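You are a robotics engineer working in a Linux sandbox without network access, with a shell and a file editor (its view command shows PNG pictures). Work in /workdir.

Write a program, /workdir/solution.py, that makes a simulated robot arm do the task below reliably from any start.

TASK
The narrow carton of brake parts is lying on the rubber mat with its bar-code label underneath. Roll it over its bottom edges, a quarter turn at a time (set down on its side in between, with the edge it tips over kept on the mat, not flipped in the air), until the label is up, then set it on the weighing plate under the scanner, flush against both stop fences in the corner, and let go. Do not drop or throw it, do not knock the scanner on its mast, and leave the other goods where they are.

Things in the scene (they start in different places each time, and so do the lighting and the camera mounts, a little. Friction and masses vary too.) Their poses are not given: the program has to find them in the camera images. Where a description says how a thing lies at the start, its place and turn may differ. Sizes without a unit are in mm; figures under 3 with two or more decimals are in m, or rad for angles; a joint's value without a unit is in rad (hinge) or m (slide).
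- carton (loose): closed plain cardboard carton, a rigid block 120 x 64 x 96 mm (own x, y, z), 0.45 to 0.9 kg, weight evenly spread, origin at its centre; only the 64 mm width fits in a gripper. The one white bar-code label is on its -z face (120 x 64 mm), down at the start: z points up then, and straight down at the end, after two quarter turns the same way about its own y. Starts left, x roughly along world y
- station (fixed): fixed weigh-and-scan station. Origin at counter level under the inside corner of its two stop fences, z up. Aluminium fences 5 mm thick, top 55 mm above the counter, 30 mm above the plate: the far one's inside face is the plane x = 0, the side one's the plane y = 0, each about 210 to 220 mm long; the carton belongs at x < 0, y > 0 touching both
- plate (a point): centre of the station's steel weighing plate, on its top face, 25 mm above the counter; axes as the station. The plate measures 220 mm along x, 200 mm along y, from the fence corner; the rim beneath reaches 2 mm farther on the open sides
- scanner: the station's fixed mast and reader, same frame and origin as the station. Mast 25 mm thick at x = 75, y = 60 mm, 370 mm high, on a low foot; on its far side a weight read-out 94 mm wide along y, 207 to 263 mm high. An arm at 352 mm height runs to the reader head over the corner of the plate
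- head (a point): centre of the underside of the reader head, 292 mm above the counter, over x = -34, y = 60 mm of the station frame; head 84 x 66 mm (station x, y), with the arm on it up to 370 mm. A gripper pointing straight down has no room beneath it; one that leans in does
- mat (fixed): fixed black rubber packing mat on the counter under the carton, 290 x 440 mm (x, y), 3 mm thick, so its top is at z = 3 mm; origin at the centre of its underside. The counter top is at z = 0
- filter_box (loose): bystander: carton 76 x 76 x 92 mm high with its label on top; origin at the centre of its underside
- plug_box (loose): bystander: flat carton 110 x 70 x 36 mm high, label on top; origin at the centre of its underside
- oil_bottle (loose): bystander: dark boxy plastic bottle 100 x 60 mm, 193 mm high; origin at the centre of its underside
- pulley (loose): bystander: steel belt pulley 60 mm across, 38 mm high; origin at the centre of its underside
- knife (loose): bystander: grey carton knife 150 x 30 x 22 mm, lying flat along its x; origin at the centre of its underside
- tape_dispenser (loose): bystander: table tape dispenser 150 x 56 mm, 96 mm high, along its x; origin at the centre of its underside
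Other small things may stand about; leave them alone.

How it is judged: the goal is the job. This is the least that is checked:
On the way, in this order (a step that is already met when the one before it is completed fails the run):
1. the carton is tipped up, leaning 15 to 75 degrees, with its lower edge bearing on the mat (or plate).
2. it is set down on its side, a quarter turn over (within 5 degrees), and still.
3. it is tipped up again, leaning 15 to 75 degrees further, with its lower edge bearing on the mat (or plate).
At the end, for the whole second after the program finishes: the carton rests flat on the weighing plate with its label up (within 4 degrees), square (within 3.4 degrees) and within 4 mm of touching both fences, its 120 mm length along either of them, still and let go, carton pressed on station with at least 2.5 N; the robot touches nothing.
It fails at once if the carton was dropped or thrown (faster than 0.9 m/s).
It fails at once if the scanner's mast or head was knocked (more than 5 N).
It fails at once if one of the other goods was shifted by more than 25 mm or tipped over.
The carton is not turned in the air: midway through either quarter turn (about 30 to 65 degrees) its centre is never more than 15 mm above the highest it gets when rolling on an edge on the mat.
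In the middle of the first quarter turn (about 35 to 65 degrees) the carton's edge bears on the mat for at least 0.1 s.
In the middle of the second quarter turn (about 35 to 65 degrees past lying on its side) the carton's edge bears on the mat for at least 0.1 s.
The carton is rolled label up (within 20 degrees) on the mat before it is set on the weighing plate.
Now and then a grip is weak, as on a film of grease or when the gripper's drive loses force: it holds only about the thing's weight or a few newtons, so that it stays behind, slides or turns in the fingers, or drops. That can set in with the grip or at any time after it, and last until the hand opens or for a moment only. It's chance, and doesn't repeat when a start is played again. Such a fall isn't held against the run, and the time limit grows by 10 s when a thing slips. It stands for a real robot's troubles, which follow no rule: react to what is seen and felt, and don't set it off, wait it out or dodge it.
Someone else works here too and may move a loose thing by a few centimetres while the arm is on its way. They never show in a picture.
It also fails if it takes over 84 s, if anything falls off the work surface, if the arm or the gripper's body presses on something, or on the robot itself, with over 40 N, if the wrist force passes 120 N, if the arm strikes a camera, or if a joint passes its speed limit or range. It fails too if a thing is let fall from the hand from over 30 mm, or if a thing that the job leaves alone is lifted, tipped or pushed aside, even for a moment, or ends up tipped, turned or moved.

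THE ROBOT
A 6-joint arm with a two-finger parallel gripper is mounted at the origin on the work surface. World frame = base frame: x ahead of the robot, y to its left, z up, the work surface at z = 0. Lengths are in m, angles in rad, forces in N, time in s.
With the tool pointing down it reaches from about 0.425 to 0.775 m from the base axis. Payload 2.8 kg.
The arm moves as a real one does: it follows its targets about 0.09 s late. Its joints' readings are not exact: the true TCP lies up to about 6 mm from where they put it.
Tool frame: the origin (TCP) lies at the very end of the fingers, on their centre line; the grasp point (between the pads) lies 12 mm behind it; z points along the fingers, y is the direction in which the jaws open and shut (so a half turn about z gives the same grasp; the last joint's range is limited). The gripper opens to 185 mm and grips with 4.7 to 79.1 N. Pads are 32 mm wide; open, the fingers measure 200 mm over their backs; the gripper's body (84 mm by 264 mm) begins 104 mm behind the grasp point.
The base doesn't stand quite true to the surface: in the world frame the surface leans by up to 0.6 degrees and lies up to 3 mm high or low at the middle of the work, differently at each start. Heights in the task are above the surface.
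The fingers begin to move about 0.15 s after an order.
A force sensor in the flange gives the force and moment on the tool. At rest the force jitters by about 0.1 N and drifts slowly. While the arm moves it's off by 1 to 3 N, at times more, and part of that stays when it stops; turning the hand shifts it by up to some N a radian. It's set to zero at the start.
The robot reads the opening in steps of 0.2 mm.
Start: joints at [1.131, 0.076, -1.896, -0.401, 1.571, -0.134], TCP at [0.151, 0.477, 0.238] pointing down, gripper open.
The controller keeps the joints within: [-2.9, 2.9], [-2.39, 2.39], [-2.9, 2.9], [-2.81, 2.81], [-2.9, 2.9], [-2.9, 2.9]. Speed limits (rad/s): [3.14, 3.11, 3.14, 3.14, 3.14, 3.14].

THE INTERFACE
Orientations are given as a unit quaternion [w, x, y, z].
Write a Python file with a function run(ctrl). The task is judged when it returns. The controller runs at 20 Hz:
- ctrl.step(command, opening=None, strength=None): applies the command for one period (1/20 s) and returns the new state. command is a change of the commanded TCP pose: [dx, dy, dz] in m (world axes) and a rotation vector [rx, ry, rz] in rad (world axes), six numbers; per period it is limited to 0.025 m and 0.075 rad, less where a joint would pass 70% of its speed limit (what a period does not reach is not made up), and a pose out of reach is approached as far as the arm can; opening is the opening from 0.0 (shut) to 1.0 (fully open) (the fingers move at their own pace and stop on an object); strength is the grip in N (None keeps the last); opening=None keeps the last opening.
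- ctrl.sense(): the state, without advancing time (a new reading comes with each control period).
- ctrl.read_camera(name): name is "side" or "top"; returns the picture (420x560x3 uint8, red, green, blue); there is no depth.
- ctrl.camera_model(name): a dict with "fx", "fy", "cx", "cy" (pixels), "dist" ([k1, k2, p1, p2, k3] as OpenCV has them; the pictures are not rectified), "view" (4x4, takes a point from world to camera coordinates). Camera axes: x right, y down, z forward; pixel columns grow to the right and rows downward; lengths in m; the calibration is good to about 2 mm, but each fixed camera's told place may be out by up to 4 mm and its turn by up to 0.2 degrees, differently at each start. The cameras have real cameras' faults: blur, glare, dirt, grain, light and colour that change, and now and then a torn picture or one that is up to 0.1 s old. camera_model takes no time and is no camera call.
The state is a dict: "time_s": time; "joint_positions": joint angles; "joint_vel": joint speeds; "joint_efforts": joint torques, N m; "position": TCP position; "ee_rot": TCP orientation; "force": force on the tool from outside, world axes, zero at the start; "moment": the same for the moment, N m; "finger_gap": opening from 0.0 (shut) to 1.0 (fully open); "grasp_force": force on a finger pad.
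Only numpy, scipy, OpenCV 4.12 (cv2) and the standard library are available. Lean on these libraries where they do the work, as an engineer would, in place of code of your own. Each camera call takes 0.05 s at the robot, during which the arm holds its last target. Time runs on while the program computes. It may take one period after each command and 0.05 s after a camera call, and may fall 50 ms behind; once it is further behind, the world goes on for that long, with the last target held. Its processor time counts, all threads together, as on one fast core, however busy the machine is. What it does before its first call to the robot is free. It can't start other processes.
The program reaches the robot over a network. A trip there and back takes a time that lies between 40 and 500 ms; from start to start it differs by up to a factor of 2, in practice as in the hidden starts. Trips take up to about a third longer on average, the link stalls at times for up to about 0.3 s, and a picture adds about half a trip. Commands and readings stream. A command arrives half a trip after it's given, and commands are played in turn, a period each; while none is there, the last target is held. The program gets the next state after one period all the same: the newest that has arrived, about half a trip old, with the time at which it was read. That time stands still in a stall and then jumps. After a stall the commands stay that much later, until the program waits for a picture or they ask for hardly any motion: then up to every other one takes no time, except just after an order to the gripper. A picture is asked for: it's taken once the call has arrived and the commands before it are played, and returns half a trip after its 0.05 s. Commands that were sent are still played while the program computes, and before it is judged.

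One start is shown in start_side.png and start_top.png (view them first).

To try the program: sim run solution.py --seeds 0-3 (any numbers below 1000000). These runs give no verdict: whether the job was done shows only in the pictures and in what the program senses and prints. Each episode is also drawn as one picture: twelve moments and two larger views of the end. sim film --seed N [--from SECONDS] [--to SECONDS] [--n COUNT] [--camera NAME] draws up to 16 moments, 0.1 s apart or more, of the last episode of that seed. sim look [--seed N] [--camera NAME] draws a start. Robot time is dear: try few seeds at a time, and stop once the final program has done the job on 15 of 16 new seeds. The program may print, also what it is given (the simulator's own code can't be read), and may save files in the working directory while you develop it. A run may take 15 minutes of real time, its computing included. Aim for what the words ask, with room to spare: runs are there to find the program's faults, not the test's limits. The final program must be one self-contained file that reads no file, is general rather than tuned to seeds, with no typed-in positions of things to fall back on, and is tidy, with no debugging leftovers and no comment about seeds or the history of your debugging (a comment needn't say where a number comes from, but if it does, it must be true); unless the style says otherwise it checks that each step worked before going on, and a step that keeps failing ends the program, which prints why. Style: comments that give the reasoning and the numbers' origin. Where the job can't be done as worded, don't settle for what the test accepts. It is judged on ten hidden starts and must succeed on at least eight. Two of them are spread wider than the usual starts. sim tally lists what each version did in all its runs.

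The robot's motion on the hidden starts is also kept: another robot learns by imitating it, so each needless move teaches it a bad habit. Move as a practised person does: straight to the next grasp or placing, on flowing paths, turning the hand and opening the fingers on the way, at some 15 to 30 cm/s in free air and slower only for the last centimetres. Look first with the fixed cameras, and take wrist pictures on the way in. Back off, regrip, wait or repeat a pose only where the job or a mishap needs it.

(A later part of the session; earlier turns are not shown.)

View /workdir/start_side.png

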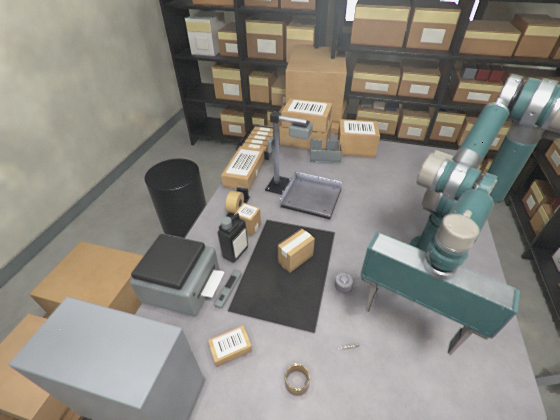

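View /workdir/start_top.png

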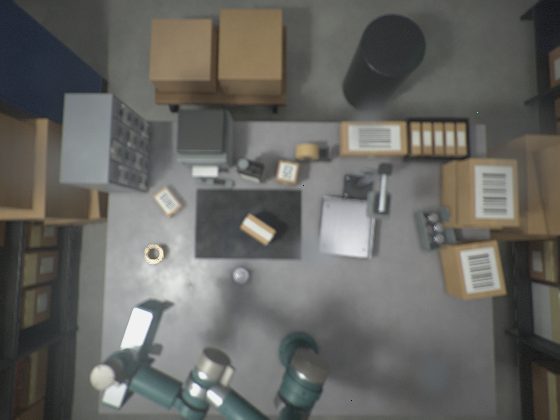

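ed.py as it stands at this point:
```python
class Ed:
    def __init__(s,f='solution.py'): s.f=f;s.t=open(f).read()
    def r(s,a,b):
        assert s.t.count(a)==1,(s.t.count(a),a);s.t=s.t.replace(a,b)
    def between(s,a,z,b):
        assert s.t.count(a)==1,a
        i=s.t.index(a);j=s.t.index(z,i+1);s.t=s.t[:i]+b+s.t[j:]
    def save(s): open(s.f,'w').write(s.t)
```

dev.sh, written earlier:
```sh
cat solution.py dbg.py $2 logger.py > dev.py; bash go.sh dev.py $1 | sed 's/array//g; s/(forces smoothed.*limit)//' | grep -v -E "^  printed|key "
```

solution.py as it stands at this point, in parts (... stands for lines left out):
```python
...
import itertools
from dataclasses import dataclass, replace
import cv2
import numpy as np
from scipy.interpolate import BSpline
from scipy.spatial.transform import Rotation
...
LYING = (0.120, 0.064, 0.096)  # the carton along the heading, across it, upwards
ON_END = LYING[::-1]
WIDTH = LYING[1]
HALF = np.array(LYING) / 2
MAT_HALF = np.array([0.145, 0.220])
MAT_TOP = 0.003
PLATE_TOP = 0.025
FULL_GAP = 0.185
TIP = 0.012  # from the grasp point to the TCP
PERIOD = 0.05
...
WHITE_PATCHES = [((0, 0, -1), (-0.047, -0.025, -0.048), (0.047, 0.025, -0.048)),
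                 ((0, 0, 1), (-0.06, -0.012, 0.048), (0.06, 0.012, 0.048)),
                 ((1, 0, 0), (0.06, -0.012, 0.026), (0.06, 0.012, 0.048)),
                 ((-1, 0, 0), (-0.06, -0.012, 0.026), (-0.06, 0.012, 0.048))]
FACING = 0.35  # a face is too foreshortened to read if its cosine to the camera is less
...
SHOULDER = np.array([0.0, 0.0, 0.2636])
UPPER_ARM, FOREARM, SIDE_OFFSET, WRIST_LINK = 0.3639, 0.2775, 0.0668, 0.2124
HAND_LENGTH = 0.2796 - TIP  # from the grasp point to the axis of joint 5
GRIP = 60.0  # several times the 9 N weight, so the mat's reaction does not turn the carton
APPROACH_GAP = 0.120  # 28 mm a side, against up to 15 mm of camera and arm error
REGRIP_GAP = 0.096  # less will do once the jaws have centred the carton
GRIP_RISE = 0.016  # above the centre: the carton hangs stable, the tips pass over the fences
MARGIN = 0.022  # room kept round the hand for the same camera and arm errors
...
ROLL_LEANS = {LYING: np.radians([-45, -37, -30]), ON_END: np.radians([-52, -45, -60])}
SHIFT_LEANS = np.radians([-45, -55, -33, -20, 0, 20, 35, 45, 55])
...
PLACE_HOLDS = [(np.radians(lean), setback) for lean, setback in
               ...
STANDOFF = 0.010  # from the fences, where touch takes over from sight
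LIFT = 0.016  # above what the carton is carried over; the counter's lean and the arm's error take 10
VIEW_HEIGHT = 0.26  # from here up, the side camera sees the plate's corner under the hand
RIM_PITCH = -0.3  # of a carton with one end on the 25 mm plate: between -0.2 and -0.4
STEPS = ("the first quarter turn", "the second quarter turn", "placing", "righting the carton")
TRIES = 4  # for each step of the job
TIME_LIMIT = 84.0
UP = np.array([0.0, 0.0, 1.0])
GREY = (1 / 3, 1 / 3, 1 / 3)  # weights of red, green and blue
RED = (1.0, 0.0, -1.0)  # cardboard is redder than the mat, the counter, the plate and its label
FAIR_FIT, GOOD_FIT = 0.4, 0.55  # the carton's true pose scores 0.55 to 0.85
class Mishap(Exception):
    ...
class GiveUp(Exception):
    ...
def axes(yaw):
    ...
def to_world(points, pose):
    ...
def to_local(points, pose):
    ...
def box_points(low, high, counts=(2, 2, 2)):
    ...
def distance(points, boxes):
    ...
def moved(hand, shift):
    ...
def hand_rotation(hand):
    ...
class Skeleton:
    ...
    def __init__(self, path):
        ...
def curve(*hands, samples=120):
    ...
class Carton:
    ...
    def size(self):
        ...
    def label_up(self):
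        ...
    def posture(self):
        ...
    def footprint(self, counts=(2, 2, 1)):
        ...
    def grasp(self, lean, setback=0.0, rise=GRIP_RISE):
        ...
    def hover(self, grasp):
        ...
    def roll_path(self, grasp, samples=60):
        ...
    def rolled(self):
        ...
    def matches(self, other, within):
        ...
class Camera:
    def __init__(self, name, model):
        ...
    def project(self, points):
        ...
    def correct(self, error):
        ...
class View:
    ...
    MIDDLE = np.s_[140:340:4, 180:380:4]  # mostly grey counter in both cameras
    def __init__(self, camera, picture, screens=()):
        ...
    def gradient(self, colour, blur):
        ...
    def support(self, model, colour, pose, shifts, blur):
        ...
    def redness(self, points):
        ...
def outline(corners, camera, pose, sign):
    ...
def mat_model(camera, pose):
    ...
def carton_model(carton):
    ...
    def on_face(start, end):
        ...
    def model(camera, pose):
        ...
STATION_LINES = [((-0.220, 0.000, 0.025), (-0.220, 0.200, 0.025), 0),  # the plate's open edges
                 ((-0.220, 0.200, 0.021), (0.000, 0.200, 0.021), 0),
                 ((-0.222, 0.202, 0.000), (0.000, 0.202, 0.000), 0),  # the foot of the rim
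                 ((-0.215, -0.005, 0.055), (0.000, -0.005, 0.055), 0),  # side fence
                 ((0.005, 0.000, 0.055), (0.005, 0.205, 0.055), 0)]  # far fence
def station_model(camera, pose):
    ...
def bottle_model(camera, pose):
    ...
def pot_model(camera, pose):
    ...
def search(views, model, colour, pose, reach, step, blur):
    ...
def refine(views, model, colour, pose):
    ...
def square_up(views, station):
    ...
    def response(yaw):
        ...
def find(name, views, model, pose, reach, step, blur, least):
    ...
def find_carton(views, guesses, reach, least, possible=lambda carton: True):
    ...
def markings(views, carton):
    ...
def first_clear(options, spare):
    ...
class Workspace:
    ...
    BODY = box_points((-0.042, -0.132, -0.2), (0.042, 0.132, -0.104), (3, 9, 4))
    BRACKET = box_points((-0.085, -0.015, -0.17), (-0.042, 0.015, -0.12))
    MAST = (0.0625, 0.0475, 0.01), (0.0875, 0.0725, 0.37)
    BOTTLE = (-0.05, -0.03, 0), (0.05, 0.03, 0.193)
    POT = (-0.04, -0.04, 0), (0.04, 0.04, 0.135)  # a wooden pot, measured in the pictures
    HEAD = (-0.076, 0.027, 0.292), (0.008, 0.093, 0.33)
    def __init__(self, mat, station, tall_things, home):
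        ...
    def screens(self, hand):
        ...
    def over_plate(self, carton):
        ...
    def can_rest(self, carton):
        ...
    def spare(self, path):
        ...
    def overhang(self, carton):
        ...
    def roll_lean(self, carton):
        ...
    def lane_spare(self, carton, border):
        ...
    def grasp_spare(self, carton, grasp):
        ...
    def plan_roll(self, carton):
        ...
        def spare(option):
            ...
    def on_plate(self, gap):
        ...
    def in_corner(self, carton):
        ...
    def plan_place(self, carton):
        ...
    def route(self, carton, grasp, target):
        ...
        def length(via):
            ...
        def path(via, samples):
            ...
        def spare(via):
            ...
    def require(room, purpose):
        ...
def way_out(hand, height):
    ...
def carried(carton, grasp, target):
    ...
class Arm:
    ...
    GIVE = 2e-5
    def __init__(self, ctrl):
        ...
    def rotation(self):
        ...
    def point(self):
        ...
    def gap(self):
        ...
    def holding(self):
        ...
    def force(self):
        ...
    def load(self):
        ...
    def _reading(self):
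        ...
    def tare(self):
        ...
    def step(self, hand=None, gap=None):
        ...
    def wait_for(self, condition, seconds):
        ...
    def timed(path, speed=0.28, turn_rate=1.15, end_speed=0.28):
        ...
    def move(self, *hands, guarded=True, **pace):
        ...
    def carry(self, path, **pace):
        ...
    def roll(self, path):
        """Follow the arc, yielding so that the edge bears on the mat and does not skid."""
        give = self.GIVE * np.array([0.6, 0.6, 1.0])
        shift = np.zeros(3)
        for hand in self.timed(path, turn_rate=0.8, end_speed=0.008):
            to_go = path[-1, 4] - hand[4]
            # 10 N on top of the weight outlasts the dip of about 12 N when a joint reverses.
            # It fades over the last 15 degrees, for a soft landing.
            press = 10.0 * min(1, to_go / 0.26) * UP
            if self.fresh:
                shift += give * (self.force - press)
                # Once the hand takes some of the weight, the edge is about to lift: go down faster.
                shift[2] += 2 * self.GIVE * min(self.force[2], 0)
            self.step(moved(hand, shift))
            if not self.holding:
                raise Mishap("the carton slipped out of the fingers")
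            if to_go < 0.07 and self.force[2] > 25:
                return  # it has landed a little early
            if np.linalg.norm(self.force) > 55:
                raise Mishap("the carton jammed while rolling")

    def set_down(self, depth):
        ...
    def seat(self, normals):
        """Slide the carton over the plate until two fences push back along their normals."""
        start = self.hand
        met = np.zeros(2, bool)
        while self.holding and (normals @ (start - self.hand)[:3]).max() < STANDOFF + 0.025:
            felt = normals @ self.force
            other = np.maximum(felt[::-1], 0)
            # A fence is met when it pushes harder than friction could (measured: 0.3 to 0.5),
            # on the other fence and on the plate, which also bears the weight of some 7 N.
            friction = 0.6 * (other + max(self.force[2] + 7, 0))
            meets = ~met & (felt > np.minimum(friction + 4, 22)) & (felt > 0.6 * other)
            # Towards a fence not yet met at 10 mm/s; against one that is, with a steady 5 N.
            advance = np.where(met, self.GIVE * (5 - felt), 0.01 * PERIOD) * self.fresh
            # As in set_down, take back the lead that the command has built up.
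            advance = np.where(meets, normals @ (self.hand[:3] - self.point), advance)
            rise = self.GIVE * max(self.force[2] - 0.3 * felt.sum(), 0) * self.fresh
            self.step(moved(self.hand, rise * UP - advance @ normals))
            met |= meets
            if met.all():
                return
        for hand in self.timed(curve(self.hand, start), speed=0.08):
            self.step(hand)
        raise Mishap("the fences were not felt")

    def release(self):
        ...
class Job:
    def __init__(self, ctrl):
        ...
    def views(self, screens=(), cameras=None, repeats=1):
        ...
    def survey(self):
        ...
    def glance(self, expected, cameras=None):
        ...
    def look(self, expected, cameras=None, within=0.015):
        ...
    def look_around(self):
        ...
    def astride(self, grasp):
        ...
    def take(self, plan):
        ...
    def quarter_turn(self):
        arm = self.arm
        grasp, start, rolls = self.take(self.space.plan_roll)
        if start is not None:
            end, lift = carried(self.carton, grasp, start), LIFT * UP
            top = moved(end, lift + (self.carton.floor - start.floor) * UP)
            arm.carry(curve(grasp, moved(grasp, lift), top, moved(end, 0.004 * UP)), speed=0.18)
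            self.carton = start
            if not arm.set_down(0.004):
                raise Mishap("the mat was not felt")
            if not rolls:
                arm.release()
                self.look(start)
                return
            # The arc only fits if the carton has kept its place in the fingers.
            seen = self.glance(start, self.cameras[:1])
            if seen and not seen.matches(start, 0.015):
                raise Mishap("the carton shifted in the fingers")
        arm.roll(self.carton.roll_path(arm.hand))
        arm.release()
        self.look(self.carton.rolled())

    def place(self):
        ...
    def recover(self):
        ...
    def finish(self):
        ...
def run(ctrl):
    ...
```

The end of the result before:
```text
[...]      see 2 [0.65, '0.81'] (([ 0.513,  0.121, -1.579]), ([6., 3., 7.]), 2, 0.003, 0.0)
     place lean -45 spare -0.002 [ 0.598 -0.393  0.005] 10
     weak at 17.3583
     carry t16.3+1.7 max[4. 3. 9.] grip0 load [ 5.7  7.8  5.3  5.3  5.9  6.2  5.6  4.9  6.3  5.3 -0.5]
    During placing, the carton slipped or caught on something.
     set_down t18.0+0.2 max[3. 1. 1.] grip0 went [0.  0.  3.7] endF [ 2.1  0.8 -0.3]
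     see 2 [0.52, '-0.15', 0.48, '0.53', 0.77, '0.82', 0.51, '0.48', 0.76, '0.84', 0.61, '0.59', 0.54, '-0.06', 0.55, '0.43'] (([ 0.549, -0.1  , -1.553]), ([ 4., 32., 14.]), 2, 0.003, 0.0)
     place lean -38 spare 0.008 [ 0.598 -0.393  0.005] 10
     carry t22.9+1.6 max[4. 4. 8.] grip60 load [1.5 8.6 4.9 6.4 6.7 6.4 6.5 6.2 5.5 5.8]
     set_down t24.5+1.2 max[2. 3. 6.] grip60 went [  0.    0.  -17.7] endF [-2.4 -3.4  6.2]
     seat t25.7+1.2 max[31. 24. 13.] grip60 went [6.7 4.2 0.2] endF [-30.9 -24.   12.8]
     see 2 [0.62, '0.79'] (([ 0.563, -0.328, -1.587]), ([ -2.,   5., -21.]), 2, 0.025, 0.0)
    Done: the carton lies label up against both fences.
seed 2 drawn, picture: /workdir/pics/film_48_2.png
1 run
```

```bash
cd /workdir; (sed 's#0.0646/.185#0.#; s/y<.335/y<.37/' inj.py; echo 'PLACE_HOLDS=PLACE_HOLDS[3:]') > up.py; bash dev.sh 2 up.py | cut -c1-220 | sed -n '1,2p;14,$p'
```

```text
seed 2: ran (50.24 s, 1.21 s of it while the program computed)
  peaks : {'wrist_N': 54.82, 'joint_speed': 0.53}; upsets: ['carton was moved 19 mm at 2.3 s']
     roll t11.0+2.5 max[ 6.  6. 21.] grip60 shift [-1.8  0.1 -4.6] Fz [-6.  0.  1.  6.  7.  7.  8. -1.  7.  7.  6.  5.]
     see 2 [0.67, '0.80'] (([ 0.516,  0.12 , -1.574]), ([8., 2., 0.]), 2, 0.003, 0.0)
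     place lean -38 spare -0.001 [ 0.598 -0.393  0.005] 10
     weak at 16.9083
     carry t15.9+1.3 max[4. 4. 8.] grip5 load [3.4 8.3 5.7 5.8 6.5 6.3 1.3 5.7]
    During placing, the carton slipped or caught on something.
     set_down t17.2+0.1 max[1. 2. 4.] grip5 went [0.  0.  6.2] endF [-1.4 -2.   4.4]
     see 2 [0.63, '0.27', 0.56, '0.38', 0.28, '0.13', 0.73, '0.86', 0.31, '0.19', 0.3, '0.04', 0.69, '0.81', 0.68, '0.76'] (([ 0.54 , -0.137, -1.543]), ([   6., -114.,   26.]), 3, 0.003, 0.0)
     plan lean -52 [ 0.502  0.194 -1.567] True
     carry t21.6+2.2 max[23. 17. 36.] grip60 load [-1.4  4.6  4.9  5.1  5.2  5.2  5.2  5.2  5.4  5.   5.2  5.2  5.1  5.6]
     set_down t23.8+0.0 max[27. 22. 49.] grip60 went [0.  0.  3.8] endF [ 27.5 -22.1  48.9]
     see 1 [0.67, '0.66'] (([ 0.511,  0.183, -1.553]), ([  9., -11.,  14.]), 3, 0.003, 0.0)
     roll t23.8+2.6 max[12.  9. 21.] grip60 shift [ 2.1 -1.   5. ] Fz [ 4.  9. 19. 18. 20. 19. 18.  4.  7. 19. 11.  4.]
     see 2 [0.75, '0.86'] (([ 0.505,  0.083, -1.574]), ([ 3., -3., -7.]), 0, 0.003, 0.0)
     plan lean -45 [ 0.501  0.294 -1.567] True
     carry t29.1+1.6 max[3. 2. 6.] grip60 load [2.9 4.  5.2 4.9 5.1 5.2 5.2 5.1 5.1 6.2]
     set_down t30.7+0.5 max[2. 7. 6.] grip60 went [ 0.   0.  -1.3] endF [-1.7 -6.5  4.3]
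     see 1 [0.64, '0.80'] (([ 0.508,  0.288, -1.6  ]), ([  6.,  -6., -33.]), 0, 0.003, 0.0)
     roll t31.2+2.2 max[ 8. 15. 29.] grip60 shift [-5.1 -1.8  5. ] Fz [-4.  1.  4. 17. 23. 22. 16. 14.  5. 25.]
     see 2 [0.76, '0.84'] (([ 0.507,  0.186, -1.574]), ([ 6.,  0., -7.]), 1, 0.003, 0.0)
     plan lean -52 None True
     roll t36.3+2.5 max[ 6. 10. 17.] grip60 shift [-1.9 -0.6 -2.1] Fz [-4. -5. 10. 12. 12. 13. 12.  5.  2. 12. 11.  6.]
     see 2 [0.66, '0.80'] (([ 0.514,  0.081, -1.574]), ([7., 3., 0.]), 2, 0.003, 0.0)
     place lean -38 spare 0.002 [ 0.598 -0.393  0.005] 10
     carry t41.4+2.2 max[3. 2. 8.] grip60 load [3.8 8.4 8.  5.4 6.6 6.  6.2 6.2 6.2 6.2 6.8 6.2 5.7 5.4 5.6]
     set_down t43.6+1.7 max[3. 4. 8.] grip60 went [  0.    0.  -23.4] endF [-3.  -3.5  8. ]
     seat t45.4+1.8 max[27. 22. 13.] grip59 went [13.9  4.8  0.4] endF [-27.  -22.3  12.6]
     see 2 [0.66, '0.80'] (([ 0.564, -0.329, -1.566]), ([-2.,  5.,  0.]), 2, 0.025, 0.0)
    Done: the carton lies label up against both fences.
seed 2 drawn, picture: /workdir/pics/film_49_2.png
1 run
```

```bash
cd /workdir; python3 - <<'E'
from ed import Ed
e=Ed()
e.r("            arm.carry(curve(grasp, moved(grasp, lift), top, moved(end, 0.004 * UP)), speed=0.18)","            path = curve(grasp, moved(grasp, lift), top, moved(end, lift / 2))\n            arm.carry(path, speed=0.18, end_speed=0.08)")
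e.r("arm.set_down(0.004)","arm.set_down(LIFT / 2)")
e.save()
E
sed -n '1,/^class Job/p' solution.py | sed -n '1,90p;255,300p;425,640p'; awk 'length>100{print NR": "length}' solution.py
```

```bash
cd /workdir; (echo 'PLACE_LEAN=np.radians(-52)'; cat probe_gap.py) > up.py; bash dev.sh 7,19,20 up.py | cut -c1-240 | grep -v "see "
```

```text
"""Roll a carton label-up on the mat and seat it in the corner of the weighing station.

The program repeats "look, then do the next thing the carton needs":

* Label down or on end: grip it across its width with the hand leaning back, and swing
  the hand a quarter turn about the carton's leading bottom edge, which is held on the
  mat by force feedback. If the mat ahead is too short, move the carton back first.
* Label up: grip it with the hand leaning away from the scanner, carry it low into the
  station, feel for both fences and the plate, and let go.

A slip or a bump ends the current step: the carton is set down and the next look decides
how to go on.

Things have a pose (x, y, yaw). The hand's pose is (x, y, z, heading, lean): its grasp
point, the level direction square to the jaws, and the tilt of the gripper's body from
upright towards that direction. Units are m, rad, N and s.
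"""
import itertools
from dataclasses import dataclass, replace

import cv2
import numpy as np
from scipy.interpolate import BSpline
from scipy.spatial.transform import Rotation

# Sizes from the task description.
LYING = (0.120, 0.064, 0.096)  # the carton along the heading, across it, upwards
ON_END = LYING[::-1]
WIDTH = LYING[1]
HALF = np.array(LYING) / 2
MAT_HALF = np.array([0.145, 0.220])
MAT_TOP = 0.003
PLATE_TOP = 0.025
FULL_GAP = 0.185
TIP = 0.012  # from the grasp point to the TCP
PERIOD = 0.05

# The carton's white patches as measured in the pictures (outward normal, two corners in
# its own axes): the label, and the packing tape over the opposite face and down both ends.
WHITE_PATCHES = [((0, 0, -1), (-0.047, -0.025, -0.048), (0.047, 0.025, -0.048)),
                 ((0, 0, 1), (-0.06, -0.012, 0.048), (0.06, 0.012, 0.048)),
                 ((1, 0, 0), (0.06, -0.012, 0.026), (0.06, 0.012, 0.048)),
                 ((-1, 0, 0), (-0.06, -0.012, 0.026), (-0.06, 0.012, 0.048))]
FACING = 0.35  # a face is too foreshortened to read if its cosine to the camera is less

# Link lengths, fitted to the joint angles and TCP poses that the robot reports.
SHOULDER = np.array([0.0, 0.0, 0.2636])
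UPPER_ARM, FOREARM, SIDE_OFFSET, WRIST_LINK = 0.3639, 0.2775, 0.0668, 0.2124
HAND_LENGTH = 0.2796 - TIP  # from the grasp point to the axis of joint 5

GRIP = 60.0  # several times the 9 N weight, so the mat's reaction does not turn the carton
APPROACH_GAP = 0.120  # 28 mm a side, against up to 15 mm of camera and arm error
REGRIP_GAP = 0.096  # less will do once the jaws have centred the carton
GRIP_RISE = 0.016  # above the centre: the carton hangs stable, the tips pass over the fences
MARGIN = 0.022  # room kept round the hand for the same camera and arm errors
# A quarter turn of the hand is split about evenly round upright. The later choices are
# for tight spots. The second roll ends more upright, as it ends near the reader head.
ROLL_LEANS = {LYING: np.radians([-45, -37, -30]), ON_END: np.radians([-52, -45, -60])}
SHIFT_LEANS = np.radians([-45, -55, -33, -20, 0, 20, 35, 45, 55])
# Lean and set-back from the centre for placing. With each, the gripper's body passes 20 to
# 31 mm clear of the weight read-out. With the first the carton cannot swing in a weak
# grip; the more upright ones fold the arm less and keep its wrist higher.
PLACE_HOLDS = [(np.radians(lean), setback) for lean, setback in
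               ((-57, 0.0), (-52, 0.012), (-45, 0.027), (-38, 0.039), (-33, 0.044))]
STANDOFF = 0.010  # from the fences, where touch takes over from sight
LIFT = 0.016  # above what the carton is carried over; the counter's lean and the arm's error take 10
VIEW_HEIGHT = 0.26  # from here up, the side camera sees the plate's corner under the hand
RIM_PITCH = -0.3  # of a carton with one end on the 25 mm plate: between -0.2 and -0.4
STEPS = ("the first quarter turn", "the second quarter turn", "placing", "righting the carton")
TRIES = 4  # for each step of the job
TIME_LIMIT = 84.0

UP = np.array([0.0, 0.0, 1.0])
GREY = (1 / 3, 1 / 3, 1 / 3)  # weights of red, green and blue
RED = (1.0, 0.0, -1.0)  # cardboard is redder than the mat, the counter, the plate and its label
FAIR_FIT, GOOD_FIT = 0.4, 0.55  # the carton's true pose scores 0.55 to 0.85


class Mishap(Exception):
    """The current step went wrong, and may be tried again."""


class GiveUp(Exception):
    """The job cannot be finished."""


# ---------------------------------------------------------------------------- geometry

def axes(yaw):
    """Rows: forward, left and up for a thing turned by yaw."""
        """Per pixel: the gradient's x and y, evened out for contrast, and visibility."""
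        if (colour, blur) not in self._gradients:
            plane = cv2.GaussianBlur(cv2.transform(self.rgb, np.array([colour])), (0, 0), blur)
            gx, gy = cv2.Sobel(plane, -1, 1, 0), cv2.Sobel(plane, -1, 0, 1)
            size = cv2.magnitude(gx, gy)
            noise = 3 * float(np.median(size[self.MIDDLE])) + 0.01
            # Searching, all clear edges count alike; refining, an edge must keep its peak.
            scale = self.visible / (size + noise if blur > 1 else np.sqrt((size + noise) * noise))
            self._gradients[colour, blur] = cv2.merge([gx * scale, gy * scale, self.visible])
        return self._gradients[colour, blur]

    def support(self, model, colour, pose, shifts, blur):
        """For each shift (x, y) of the pose: the edges' response, and their visible share."""
        starts, ends, signs = map(np.array, zip(*model(self.camera, pose)))
        starts, ends = to_world(starts, pose), to_world(ends, pose)
        along = self.camera.project(ends) - self.camera.project(starts)
        lengths = np.linalg.norm(along, axis=1) + 1e-6
        counts = np.ceil(lengths / (3 * blur)).astype(int)
        edge = np.repeat(np.arange(len(counts)), counts)
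        share = np.concatenate([(np.arange(n) + 0.5) / n for n in counts])
        points = starts[edge] + share[:, None] * (ends - starts)[edge]
        matrix = self.camera.matrix
        rays = (points @ matrix[:, :3].T + matrix[:, 3]).astype(np.float32)
        offsets = (shifts @ matrix[:, :2].T).astype(np.float32)
        u, v, w = (offsets[:, k, None] + rays[:, k] for k in range(3))
        found = cv2.remap(self.gradient(colour, blur), u / w, v / w, cv2.INTER_LINEAR)
        across = (found[..., 1] * along[edge, 0] - found[..., 0] * along[edge, 1]) / lengths[edge]
        weights = (lengths / counts / lengths.sum())[edge].astype(np.float32)
        signs = signs[edge].astype(np.float32)
        response = across @ (weights * signs) + np.abs(across) @ (weights * (signs == 0))
        return np.array([response, found[..., 2] @ weights])

    def redness(self, points):
        """How much redder than the counter each of the points is, and which are visible."""
        pixels = self.camera.project(points)[None]
        red, _, blue = cv2.remap(self.rgb, pixels, None, cv2.INTER_LINEAR)[0].T
        shown = cv2.remap(self.visible, pixels, None, cv2.INTER_NEAREST)[0] > 0
        return (red - blue) / (red + blue + 0.1), shown


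def outline(corners, camera, pose, sign):
    hull = cv2.convexHull(camera.project(to_world(corners, pose)), returnPoints=False)[:, 0]
    return [(corners[a], corners[b], sign) for a, b in zip(hull, np.roll(hull, -1))]


def mat_model(camera, pose):
def markings(views, carton):
    """Correlation of the pictures with where this carton should be brown and where white."""
    lattice = box_points(-HALF, HALF, (21, 12, 17))
    faces = np.isclose(np.abs(lattice), HALF)
    off_edges = faces.sum(axis=1) == 1
    own, normals = lattice[off_edges], (faces * np.sign(lattice))[off_edges]
    white = distance(own, [((0, 0, 0), low, high) for _, low, high in WHITE_PATCHES]) < 1e-6
    turn, centre = carton.posture()
    points = to_world(turn.apply(own) + centre, carton.pose)
    normals = turn.apply(normals) @ axes(carton.pose[2])
    samples = []
    for view in views:
        redness, shown = view.redness(points)
        sight = view.camera.centre - points.mean(axis=0)
        shown &= normals @ sight > FACING * np.linalg.norm(sight)
        samples.append(np.c_[redness, ~white][shown])
    samples = np.concatenate(samples)
    return np.corrcoef(samples.T)[0, 1] if len(samples) > 30 and samples.std(axis=0).all() else 0.0


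# ---------------------------------------------------------------------------- planning

def first_clear(options, spare):
    """The first option with room to spare, or else the roomiest, and the room it has."""
    best = None, -np.inf
    for option in options:
        room = spare(option)
        if room > best[1]:
            best = option, room
        if room >= 0:
            break
    return best


class Workspace:
    """Chooses grasps and paths that keep the hand clear of what stands about."""

    # In the tool's axes, from the grasp point. The body's depth and the camera bracket
    # on its leading face are estimated from the pictures.
    BODY = box_points((-0.042, -0.132, -0.2), (0.042, 0.132, -0.104), (3, 9, 4))
    BRACKET = box_points((-0.085, -0.015, -0.17), (-0.042, 0.015, -0.12))
    MAST = (0.0625, 0.0475, 0.01), (0.0875, 0.0725, 0.37)
    BOTTLE = (-0.05, -0.03, 0), (0.05, 0.03, 0.193)
    POT = (-0.04, -0.04, 0), (0.04, 0.04, 0.135)  # a wooden pot, measured in the pictures
    HEAD = (-0.076, 0.027, 0.292), (0.008, 0.093, 0.33)

    def __init__(self, mat, station, tall_things, home):
        self.mat, self.station, self.home = mat, station, home
        self.plate = [(station, (-0.222, 0, 0), (0, 0.202, PLATE_TOP))]
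        self.fences = [(station, (0, 0, 0), (0.005, 0.22, 0.055)),
                       (station, (-0.22, -0.005, 0), (0, 0, 0.055))]
        far = MAT_HALF[0]
        self.obstacles = [
            (station, *self.MAST),
            (station, (-0.076, 0.027, 0.292), (0.0875, 0.093, 0.37)),  # reader head and arm
            (station, (0.085, 0.013, 0.207), (0.12, 0.107, 0.263)),  # weight read-out
            *self.fences,
            *tall_things,
            (mat, (-1, -1, 0), (1, 1, 0.038)),  # small things, like the pulley, may be anywhere
            # Beyond the mat come first the low goods, 96 mm at most, then the printer.
            (mat, (far + 0.025, -0.35, 0), (1, 1, 0.096)),
            (mat, (far + 0.1, 0, 0), (1, 1, 0.16))]

    def screens(self, hand):
        """The corners of the solids that may hide the carton from a camera."""
        arm = Skeleton(hand[None])
        cube = box_points([-1] * 3, [1] * 3)
        return [hand[:3] + hand_rotation(hand).apply(self.BODY),
                hand[:3] + hand_rotation(hand).apply(self.BRACKET),
                np.r_[arm.joint5 + 0.028 * cube, arm.joint4 + 0.04 * cube],
                to_world(box_points(*self.HEAD), self.station)]

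    def over_plate(self, carton):
        """The share of the carton's footprint that is over the plate."""
        outline_points = replace(carton, floor=PLATE_TOP / 2).footprint((13, 7, 1))
        return np.mean(distance(outline_points, self.plate) < 0)

    def can_rest(self, carton):
        """Whether there is something at the right height to bear the carton as it lies."""
        share = self.over_plate(carton)
        if carton.pitch:
            return 0 < share < 0.7
        return share > 0.45 if carton.floor == PLATE_TOP else share < 0.1

    def spare(self, path):
        """The least room to spare that hand and arm have on a path; negative if too little."""
        path = np.atleast_2d(path)
        arm, to_tool = Skeleton(path), hand_rotation(path).as_matrix()
        hand = np.r_[self.BODY, self.BRACKET] @ to_tool.swapaxes(1, 2) + path[:, None, :3]
        # The links as chains of balls, with radii estimated from the pictures.
        forearm = np.linspace(arm.elbow, arm.forearm_end, 10, axis=1)
        balls = np.concatenate([forearm, np.linspace(arm.joint5, arm.joint4, 5, axis=1),
                                np.stack([arm.cap, arm.motor4], axis=1)], axis=1)
        radii = np.r_[0.09, [0.046] * 8, 0.055, [0.045] * 4, 0.055, 0.042, 0.055]
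        room = min(distance(hand, self.obstacles).min(),
                   (distance(balls, self.obstacles) - radii).min())
        body = [((0, 0, 0), self.BODY[0], self.BODY[-1])]
        own_room = distance((forearm - path[:, None, :3]) @ to_tool, body).min() - 0.046
        return min(room - MARGIN,
                   own_room - 0.016,  # the robot knows its own shape better than the scene's
                   # Joint 4 ends at 2.81, where the wrist folds onto the forearm.
                   (2.6 - arm.wrist_angle.max()) * WRIST_LINK / 2,
                   # The last 20 mm of stretch straighten the elbow by 30 degrees.
                   UPPER_ARM + FOREARM - 0.02 - arm.stretch.max(),
                   arm.stretch.min() - 0.17)  # keeps joint 4 off the upper arm

    def overhang(self, carton):
        return (np.abs(to_local(carton.footprint(), self.mat)[:, :2]) - MAT_HALF).max()

    def roll_lean(self, carton):
        """The lean from which to roll the carton where it is, and the room to spare."""
        return first_clear(ROLL_LEANS[carton.size],
                           lambda lean: self.spare(carton.roll_path(carton.grasp(lean), 7)))

    def lane_spare(self, carton, border):
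        """Room for the next roll or two, if each is to land `border` inside the mat."""
        room = np.inf
        for _ in range(2 if carton.turns == 0 else 1):
            landed = carton.rolled()
            room = min(room, -border - self.overhang(landed),
                       distance(landed.footprint(), self.plate).min() - 0.02 - border)
            if room > -MARGIN:
                room = min(room, self.roll_lean(carton)[1] - border / 2)
            carton = landed
        return room

    def grasp_spare(self, carton, grasp):
        """Room on the last part of the way in."""
        hover = carton.hover(grasp)
        return self.spare([*np.linspace(self.home, hover, 16)[-5:], (hover + grasp) / 2, grasp])

    def plan_roll(self, carton):
        """The grasp; where to move the carton first, or None; whether that grasp can roll it."""
        # Each test is a little easier than the one before it (20 mm inside the mat when
        # moving the carton, 0 at the first roll, -12 at the second), so that a few
        # millimetres of drift never call for a second move.
        border = 0.0 if carton.turns == 0 else -0.012
        on_mat = self.overhang(carton) < 0.02 and not carton.pitch
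        if on_mat and self.lane_spare(carton, border) >= 0:
            grasp = carton.grasp(self.roll_lean(carton)[0])
            if self.grasp_spare(carton, grasp) >= border / 2:
                return grasp, None, True

        spots = to_world(box_points((-0.08, -0.04, 0), (0.06, 0.14, 0), (8, 10, 1)), self.mat)
        spots = sorted(spots[:, :2], key=lambda spot: np.hypot(*(spot - carton.pose[:2])))
        starts = (Carton(np.r_[spot, self.mat[2] - np.pi / 2], carton.turns) for spot in spots)
        start, lane_room = first_clear(starts, lambda start: self.lane_spare(start, 0.02))

        def spare(option):
            hold, rolls = option
            grasp, end = carton.grasp(*hold), start.grasp(*hold)
            return min(self.grasp_spare(carton, grasp), self.spare(np.linspace(grasp, end, 5)),
                       self.spare(start.roll_path(end, 7)) if rolls else np.inf)

        # Best is one grasp for moving and rolling. Failing that, take the carton high up
        # and towards one end, which keeps the gripper's wide body furthest from trouble.
        options = [((lean,), True) for lean in ROLL_LEANS[carton.size] if not carton.pitch]
        options += [((lean, -0.04 * np.sin(lean), 0.028), False) for lean in SHIFT_LEANS]
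        (hold, rolls), room = first_clear(options, spare)
        self.require(min(room, lane_room), "roll the carton")
        return carton.grasp(*hold), start, rolls

    def on_plate(self, gap):
        """The carton lengthwise along the far fence, `gap` from both fences."""
        centre = to_world([-WIDTH / 2 - gap, LYING[0] / 2 + gap, 0], self.station)
        return Carton(np.r_[centre[:2], self.station[2] - np.pi / 2], turns=2, floor=PLATE_TOP)

    def in_corner(self, carton):
        """Whether the carton is in its place, as near as the cameras can tell."""
        goal = self.on_plate(0.0)
        x, y, _ = axes(self.station[2]) @ (carton.pose - goal.pose)
        return carton.label_up and carton.matches(goal, 0.015) and max(-x, y) < 0.008

    def plan_place(self, carton):
        """The grasp, the path to carry the carton along, and where that takes it."""
        # A carton picked off the rim is askew in the hand: it is first laid flat on the plate.
        target = self.on_plate(0.03 if carton.pitch else STANDOFF)
        routes = (self.route(carton, carton.grasp(*hold), target) for hold in PLACE_HOLDS)
        (path, _), room = first_clear(routes, lambda route: route[1])
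        self.require(room, "carry the carton into the station")
        return path[0], path, target

    def route(self, carton, grasp, target):
        """A short path to just above the target, and the room it has to spare.

        A low path round the fences is preferred to one over them: there a slip does no harm.
        """
        sag = 0.12 * np.hypot(*(grasp[:2] - carton.pose[:2]))  # about 5 mm if held 44 mm off centre
        end = moved(carried(carton, grasp, target), (LIFT + sag) * UP)
        bottom = carton.footprint((9, 5, 1))
        # The curve is at full height after half its run-up, 15 mm before the plate.
        run_up = 2 * np.clip(distance(bottom, self.plate).min() - 0.015, 0.001, 0.05)
        bottom = hand_rotation(grasp).inv().apply(bottom - grasp[:3])

        def length(via):
            return np.linalg.norm(via - grasp[:3]) + np.linalg.norm(via - end[:3])

        def path(via, samples):
            lifted = moved(grasp, (via[2] - grasp[2]) * UP)
            leg = np.r_[via, end[3:]] - lifted
            share = run_up / max(np.hypot(*leg[:2]), 2 * run_up)
            return curve(grasp, lifted, lifted + share * leg, lifted + leg, end, samples=samples)

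        def spare(via):
            hands = path(via, 20)[3:]
            swept = bottom @ hand_rotation(hands).inv().as_matrix() + hands[:, None, :3]
            gaps = distance(swept, self.fences).min(axis=1)
            # No path can have more room than its two ends have.
            wanted = np.clip(np.linalg.norm(hands[:, :2] - end[:2], axis=1) / 8, 0.008, 0.018)
            room = 2 * (gaps - np.minimum(wanted, gaps[0] - 0.001)).min()  # on MARGIN's scale
            return room if room < -MARGIN else min(room, self.spare(hands) - tightest)

        seated = carried(carton, grasp, self.on_plate(0.0))
        leaving = curve(seated, *way_out(seated, VIEW_HEIGHT), samples=6)
        tightest = min(self.spare([grasp, end, *leaving]) - 0.001, 0)
        vias = box_points((-0.17, 0.08, end[2]), (-0.05, 0.38, end[2]), (5, 7, 1))
66: 101
```

```text
seed 7: ran (35.32 s, 0.61 s of it while the program computed)
  peaks : {'wrist_N': 48.95, 'joint_speed': 0.49}
     plan lean -45 [ 0.516  0.29  -1.571] True
     carry t5.1+0.9 max[3. 4. 9.] grip60 load [-0.4  5.8  4.9  5.7  6.4  7. ]
     set_down t6.0+0.3 max[ 5.  9. 16.] grip60 went [ 0.   0.  -1.7] endF [ 5.4 -6.9 10.8]
     roll t6.3+2.6 max[ 7.  5. 17.] grip60 shift [-1.4 -0.1 -4.3] Fz [ 3.  6. -0.  2.  4.  5.  7.  0.  3.  7.  5.  7.]
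     plan lean -52 None True
     roll t11.7+2.3 max[ 5. 10. 27.] grip60 shift [ -0.7   0.  -11.7] Fz [-6. -5. -2.  4.  8.  7.  4.  1. -5. -4. -2. 27.]
     place lean -57 spare 0.002 [ 0.584 -0.35  -0.101] 9
     carry t17.2+2.1 max[4. 3. 9.] grip60 load [4.4 7.2 8.5 5.  6.6 5.9 6.1 6.2 6.1 6.1 6.4 5.6 6.  5.8]
     set_down t19.3+1.3 max[1. 2. 7.] grip60 went [  0.    0.  -18.5] endF [-1.3 -2.5  7.2]
     seat t20.6+1.7 max[24. 23. 10.] grip60 went [13.3  8.2  0.5] endF [-24.1 -22.6   5. ]
     PROBE side fence 5.6:-0.4 5.9:-0.4 6.2:-0.0 6.5:-0.4 6.8:-0.3 7.1:-0.5 7.4:-0.6 7.7:-0.8 8.0:-0.8 8.3:-0.8 8.6:-0.8 8.9:-1.0 9.2:-0.7 9.5:0.2 9.7:0.8 9.8:1.8 10.0:2.6 10.1:4.2 10.2:5.7 10.3:6.6 10.4:7.5 10.5:8.7
     PROBE far fence 5.5:0.1 5.7:-0.0 6.0:0.0 6.3:0.2 6.6:0.1 6.9:-0.1 7.1:-0.0 7.4:-0.3 7.7:-0.1 8.0:0.2 8.3:0.4 8.6:0.1 8.8:0.0 9.1:0.3 9.4:0.3 9.7:0.2 10.0:-0.0 10.4:0.1 10.7:0.2 11.0:3.6 11.2:7.6 11.4:10.2
    Done: the carton lies label up against both fences.
seed 19: ran (33.93 s, 0.76 s of it while the program computed)
  peaks : {'wrist_N': 36.85, 'joint_speed': 0.58}
     plan lean -45 [ 0.459  0.312 -1.571] True
     carry t4.9+1.0 max[4. 3. 6.] grip60 load [-1.4  4.3  4.4  5.3  5.4  6.6]
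     set_down t5.9+0.7 max[ 6.  7. 17.] grip60 went [ 0.   0.  -5.8] endF [ 5.6 -7.  16.8]
     roll t6.6+2.6 max[ 5.  6. 17.] grip60 shift [-0.3 -0.3 -1.7] Fz [ 6.  9. -1.  6. 11.  9.  9. -0. 10. 11.  2.  3.]
     plan lean -60 None True
     roll t12.1+2.4 max[ 7.  6. 18.] grip60 shift [-2.  -0.2 -5.5] Fz [-6.  7. -2.  5.  9.  8.  7.  2.  3. 10.  4.  6.]
     place lean -57 spare 0.007 [ 0.504 -0.262 -0.18 ] 9
     carry t17.2+1.8 max[2. 2. 8.] grip60 load [5.4 6.8 5.4 5.  5.5 5.3 5.6 5.2 5.4 4.7 4.9]
     set_down t19.0+1.2 max[2. 3. 9.] grip60 went [  0.    0.  -18.1] endF [-2.1 -3.   9. ]
     seat t20.2+1.7 max[17. 30. 14.] grip60 went [12.3  3.8  0.4] endF [-16.9 -10.5  -0.8]
     PROBE side fence 5.0:1.0 5.3:1.0 5.6:1.2 5.9:0.7 6.2:0.6 6.5:0.6 6.8:0.5 7.1:0.5 7.4:0.6 7.7:0.5 8.0:0.7 8.3:1.4 8.6:1.2 8.9:1.0 9.2:1.2 9.5:2.2 9.7:3.0 9.9:3.9 10.0:5.2 10.1:6.7 10.2:8.0 10.3:9.1
     PROBE far fence 0.7:0.1 0.6:-0.0 0.5:0.4 0.4:0.4 0.6:0.6 1.1:0.4 1.7:0.6 2.2:0.5 2.7:0.4 3.2:0.7 3.5:0.8 3.9:0.9 4.3:0.7 4.6:0.8 4.9:1.6 5.2:2.3 5.4:2.4 5.7:2.1 6.1:1.8 6.4:4.4 6.6:7.3 6.9:9.6
    Done: the carton lies label up against both fences.
seed 20: ran (33.02 s, 0.74 s of it while the program computed)
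  peaks : {'wrist_N': 24.06, 'joint_speed': 0.57}; upsets: ['carton was moved 26 mm at 2.4 s']
     plan lean -45 [ 0.516  0.288 -1.571] True
     plan lean -45 [ 0.516  0.288 -1.571] True
     carry t5.0+0.8 max[ 4.  5. 10.] grip60 load [-0.5  3.8  6.   6.4  7.6]
     set_down t5.8+0.8 max[ 4.  9. 13.] grip60 went [ 0.   0.  -6.8] endF [ 3.8 -8.9 13.4]
     roll t6.6+2.6 max[ 5.  8. 16.] grip60 shift [-0.3  0.2 -5.4] Fz [ 1.  6. -2.  4.  4.  4.  4. -3.  4.  4.  1.  4.]
     plan lean -52 None True
     roll t11.8+2.5 max[ 7.  5. 18.] grip60 shift [-1.7  0.2 -5.3] Fz [-3.  7. -2.  6.  7.  7.  5. -2.  7.  3.  5.  5.]
     place lean -57 spare 0.007 [ 0.507 -0.33   0.007] 9
     carry t17.0+2.0 max[ 3.  3. 10.] grip60 load [1.5 8.8 5.6 6.1 6.5 7.  6.2 6.4 6.3 6.8 6.  5.9 6. ]
     set_down t19.0+1.0 max[3. 2. 7.] grip60 went [  0.    0.  -15.3] endF [-3.  -1.4  6.8]
     seat t20.0+1.5 max[21. 13.  8.] grip60 went [11.1  9.   0.2] endF [-21.  -13.2   1. ]
     PROBE side fence -0.7:-1.2 -0.2:-1.0 0.3:-0.4 0.7:-0.8 1.1:-1.1 1.5:-1.0 1.8:-0.8 2.2:-0.9 2.5:-1.1 2.8:-1.0 3.1:-1.3 3.4:-1.3 3.7:-1.7 4.0:-1.3 4.2:-0.9 4.4:0.4 4.6:0.4 4.9:2.1 5.0:3.7 5.1:5.8 5.2:7.6 5.3:9.1
     PROBE far fence 3.5:-0.3 3.8:-0.1 4.1:-0.2 4.4:-0.3 4.7:-0.1 5.0:-0.1 5.2:-0.1 5.5:0.2 5.8:-0.0 6.1:0.4 6.5:0.8 6.9:0.3 7.3:0.6 7.7:0.5 8.1:0.4 8.5:0.3 8.8:0.1 9.1:1.9 9.3:3.4 9.4:5.3 9.6:6.9 9.8:9.6
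    Done: the carton lies label up against both fences.
seed 7 drawn, picture: /workdir/pics/film_52_7.png
seed 19 drawn, picture: /workdir/pics/film_52_19.png
seed 20 drawn, picture: /workdir/pics/film_52_20.png
3 run
```

```bash
cd /workdir; python3 - <<'E'
from ed import Ed
e=Ed()
e.r("STANDOFF = 0.010","STANDOFF = 0.013")
e.r("# above what the carton is carried over; the counter's lean and the arm's error take 10","# under the carried carton; the counter's lean and the arm's error may take 10 mm")
e.r("feel for both fences and the plate, and let go","feel for the plate and then for both fences, and let go")
e.r("max(-x, y) < 0.008","max(-x, y) < 0.01")
e.r("carton.matches(goal, 0.015) and","carton.matches(goal, 0.015) and")
e.r("            # No path can have more room than its two ends have.\n","            # Keep 18 mm from the fences, closing to 8 mm as the corner nears.\n")
e.r("        tightest = min(","        # No path can have more room than its two ends and the way out have.\n        tightest = min(")
e.r("        shift = np.zeros(3)\n","        shift = -0.001 * UP * (self.force[2] < 1)  # closing fingers may have taken up the weight\n")
e.r("        outline_points = replace","        footprint = replace");e.r("distance(outline_points,","distance(footprint,")
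e.r("        sag = 0.12 * np.hypot(*(grasp[:2] - carton.pose[:2]))  # about 5 mm if held 44 mm off centre\n","        # Held off centre, the carton's far end droops: allow 5 mm at a set-back of 44 mm.\n        sag = 0.12 * np.hypot(*(grasp[:2] - carton.pose[:2]))\n")
e.r("(measured: 0.3 to 0.5),","(ratios of up to 0.5\n            # were felt),");e.r("were felt),\n            # on the other fence and on the plate, which also bears the weight of some 7 N.","were felt) on the other fence and on the plate, which also bears some 7 N of weight.")
e.save()
E
awk 'length>100{print NR": "length}' solution.py; sim run solution.py --seeds 1000-1015 | sed 's/(forces smoothed.*limit)//' | grep -v "printed:" | tee final.log
```

```text
seed 1000: ran (22.27 s, 0.43 s of it while the program computed)
  peaks : {'wrist_N': 37.87, 'joint_speed': 0.58}; upsets: ['carton was moved 30 mm at 1.8 s']
    Done: the carton lies label up against both fences.
seed 1001: ran (25.19 s, 0.46 s of it while the program computed)
  peaks : {'wrist_N': 26.19, 'joint_speed': 0.54}; upsets: ['carton was moved 31 mm at 2.2 s']
    Done: the carton lies label up against both fences.
seed 1002: ran (25.17 s, 0.62 s of it while the program computed)
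  peaks : {'wrist_N': 29.2, 'joint_speed': 0.49}
    Done: the carton lies label up against both fences.
seed 1003: ran (25.62 s, 0.51 s of it while the program computed)
  peaks : {'wrist_N': 51.12, 'joint_speed': 0.61}; upsets: ['carton was moved 34 mm at 2.1 s']
    Done: the carton lies label up against both fences.
seed 1004: ran (25.78 s, 0.85 s of it while the program computed)
  peaks : {'wrist_N': 43.95, 'joint_speed': 0.49}; upsets: ['carton was moved 32 mm at 2.7 s']
    Done: the carton lies label up against both fences.
seed 1005: ran (24.4 s, 0.42 s of it while the program computed)
  peaks : {'wrist_N': 18.52, 'joint_speed': 0.58}
    Done: the carton lies label up against both fences.
seed 1006: ran (25.41 s, 0.62 s of it while the program computed)
  peaks : {'wrist_N': 37.26, 'joint_speed': 0.5}; upsets: ['carton was moved 27 mm at 2.4 s']
    Done: the carton lies label up against both fences.
seed 1007: ran (24.95 s, 0.43 s of it while the program computed)
  peaks : {'wrist_N': 54.44, 'joint_speed': 0.51}; upsets: ['carton was moved 19 mm at 2.0 s']
    Done: the carton lies label up against both fences.
seed 1008: ran (26.57 s, 0.66 s of it while the program computed)
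  peaks : {'wrist_N': 29.74, 'joint_speed': 0.7}; upsets: ['carton was moved 19 mm at 2.3 s']
    Done: the carton lies label up against both fences.
seed 1009: ran (28.69 s, 0.67 s of it while the program computed)
  peaks : {'wrist_N': 57.14, 'joint_speed': 0.52}; upsets: ['carton was moved 32 mm at 2.7 s']
    Done: the carton lies label up against both fences.
seed 1010: ran (26.84 s, 0.6 s of it while the program computed)
  peaks : {'wrist_N': 28.94, 'joint_speed': 0.51}
    Done: the carton lies label up against both fences.
seed 1011: ran (29.78 s, 0.81 s of it while the program computed)
  peaks : {'wrist_N': 79.16, 'joint_speed': 0.56}; upsets: ['carton was moved 32 mm at 2.3 s']
    During placing, the carton slipped or caught on something.
    Done: the carton lies label up against both fences.
seed 1012: ran (27.35 s, 0.49 s of it while the program computed)
  peaks : {'wrist_N': 27.62, 'joint_speed': 0.67}
    Done: the carton lies label up against both fences.
seed 1013: ran (24.37 s, 0.46 s of it while the program computed)
  peaks : {'wrist_N': 61.6, 'joint_speed': 0.5}; upsets: ['carton was moved 30 mm at 2.2 s']
    Done: the carton lies label up against both fences.
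seed 1014: ran (24.65 s, 0.27 s of it while the program computed)
  peaks : {'wrist_N': 59.12, 'joint_speed': 0.69}
    Done: the carton lies label up against both fences.
seed 1015: ran (24.12 s, 0.49 s of it while the program computed)
  peaks : {'wrist_N': 35.63, 'joint_speed': 0.44}; upsets: ['carton was moved 29 mm at 2.4 s']
    Done: the carton lies label up against both fences.
seed 1000 drawn, picture: /workdir/pics/film_68_1000.png
seed 1001 drawn, picture: /workdir/pics/film_68_1001.png
seed 1002 drawn, picture: /workdir/pics/film_68_1002.png
seed 1003 drawn, picture: /workdir/pics/film_68_1003.png
seed 1004 drawn, picture: /workdir/pics/film_68_1004.png
seed 1005 drawn, picture: /workdir/pics/film_68_1005.png
seed 1006 drawn, picture: /workdir/pics/film_68_1006.png
seed 1007 drawn, picture: /workdir/pics/film_68_1007.png
seed 1008 drawn, picture: /workdir/pics/film_68_1008.png
seed 1009 drawn, picture: /workdir/pics/film_68_1009.png
seed 1010 drawn, picture: /workdir/pics/film_68_1010.png
seed 1011 drawn, picture: /workdir/pics/film_68_1011.png
seed 1012 drawn, picture: /workdir/pics/film_68_1012.png
seed 1013 drawn, picture: /workdir/pics/film_68_1013.png
seed 1014 drawn, picture: /workdir/pics/film_68_1014.png
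seed 1015 drawn, picture: /workdir/pics/film_68_1015.png
16 run
```

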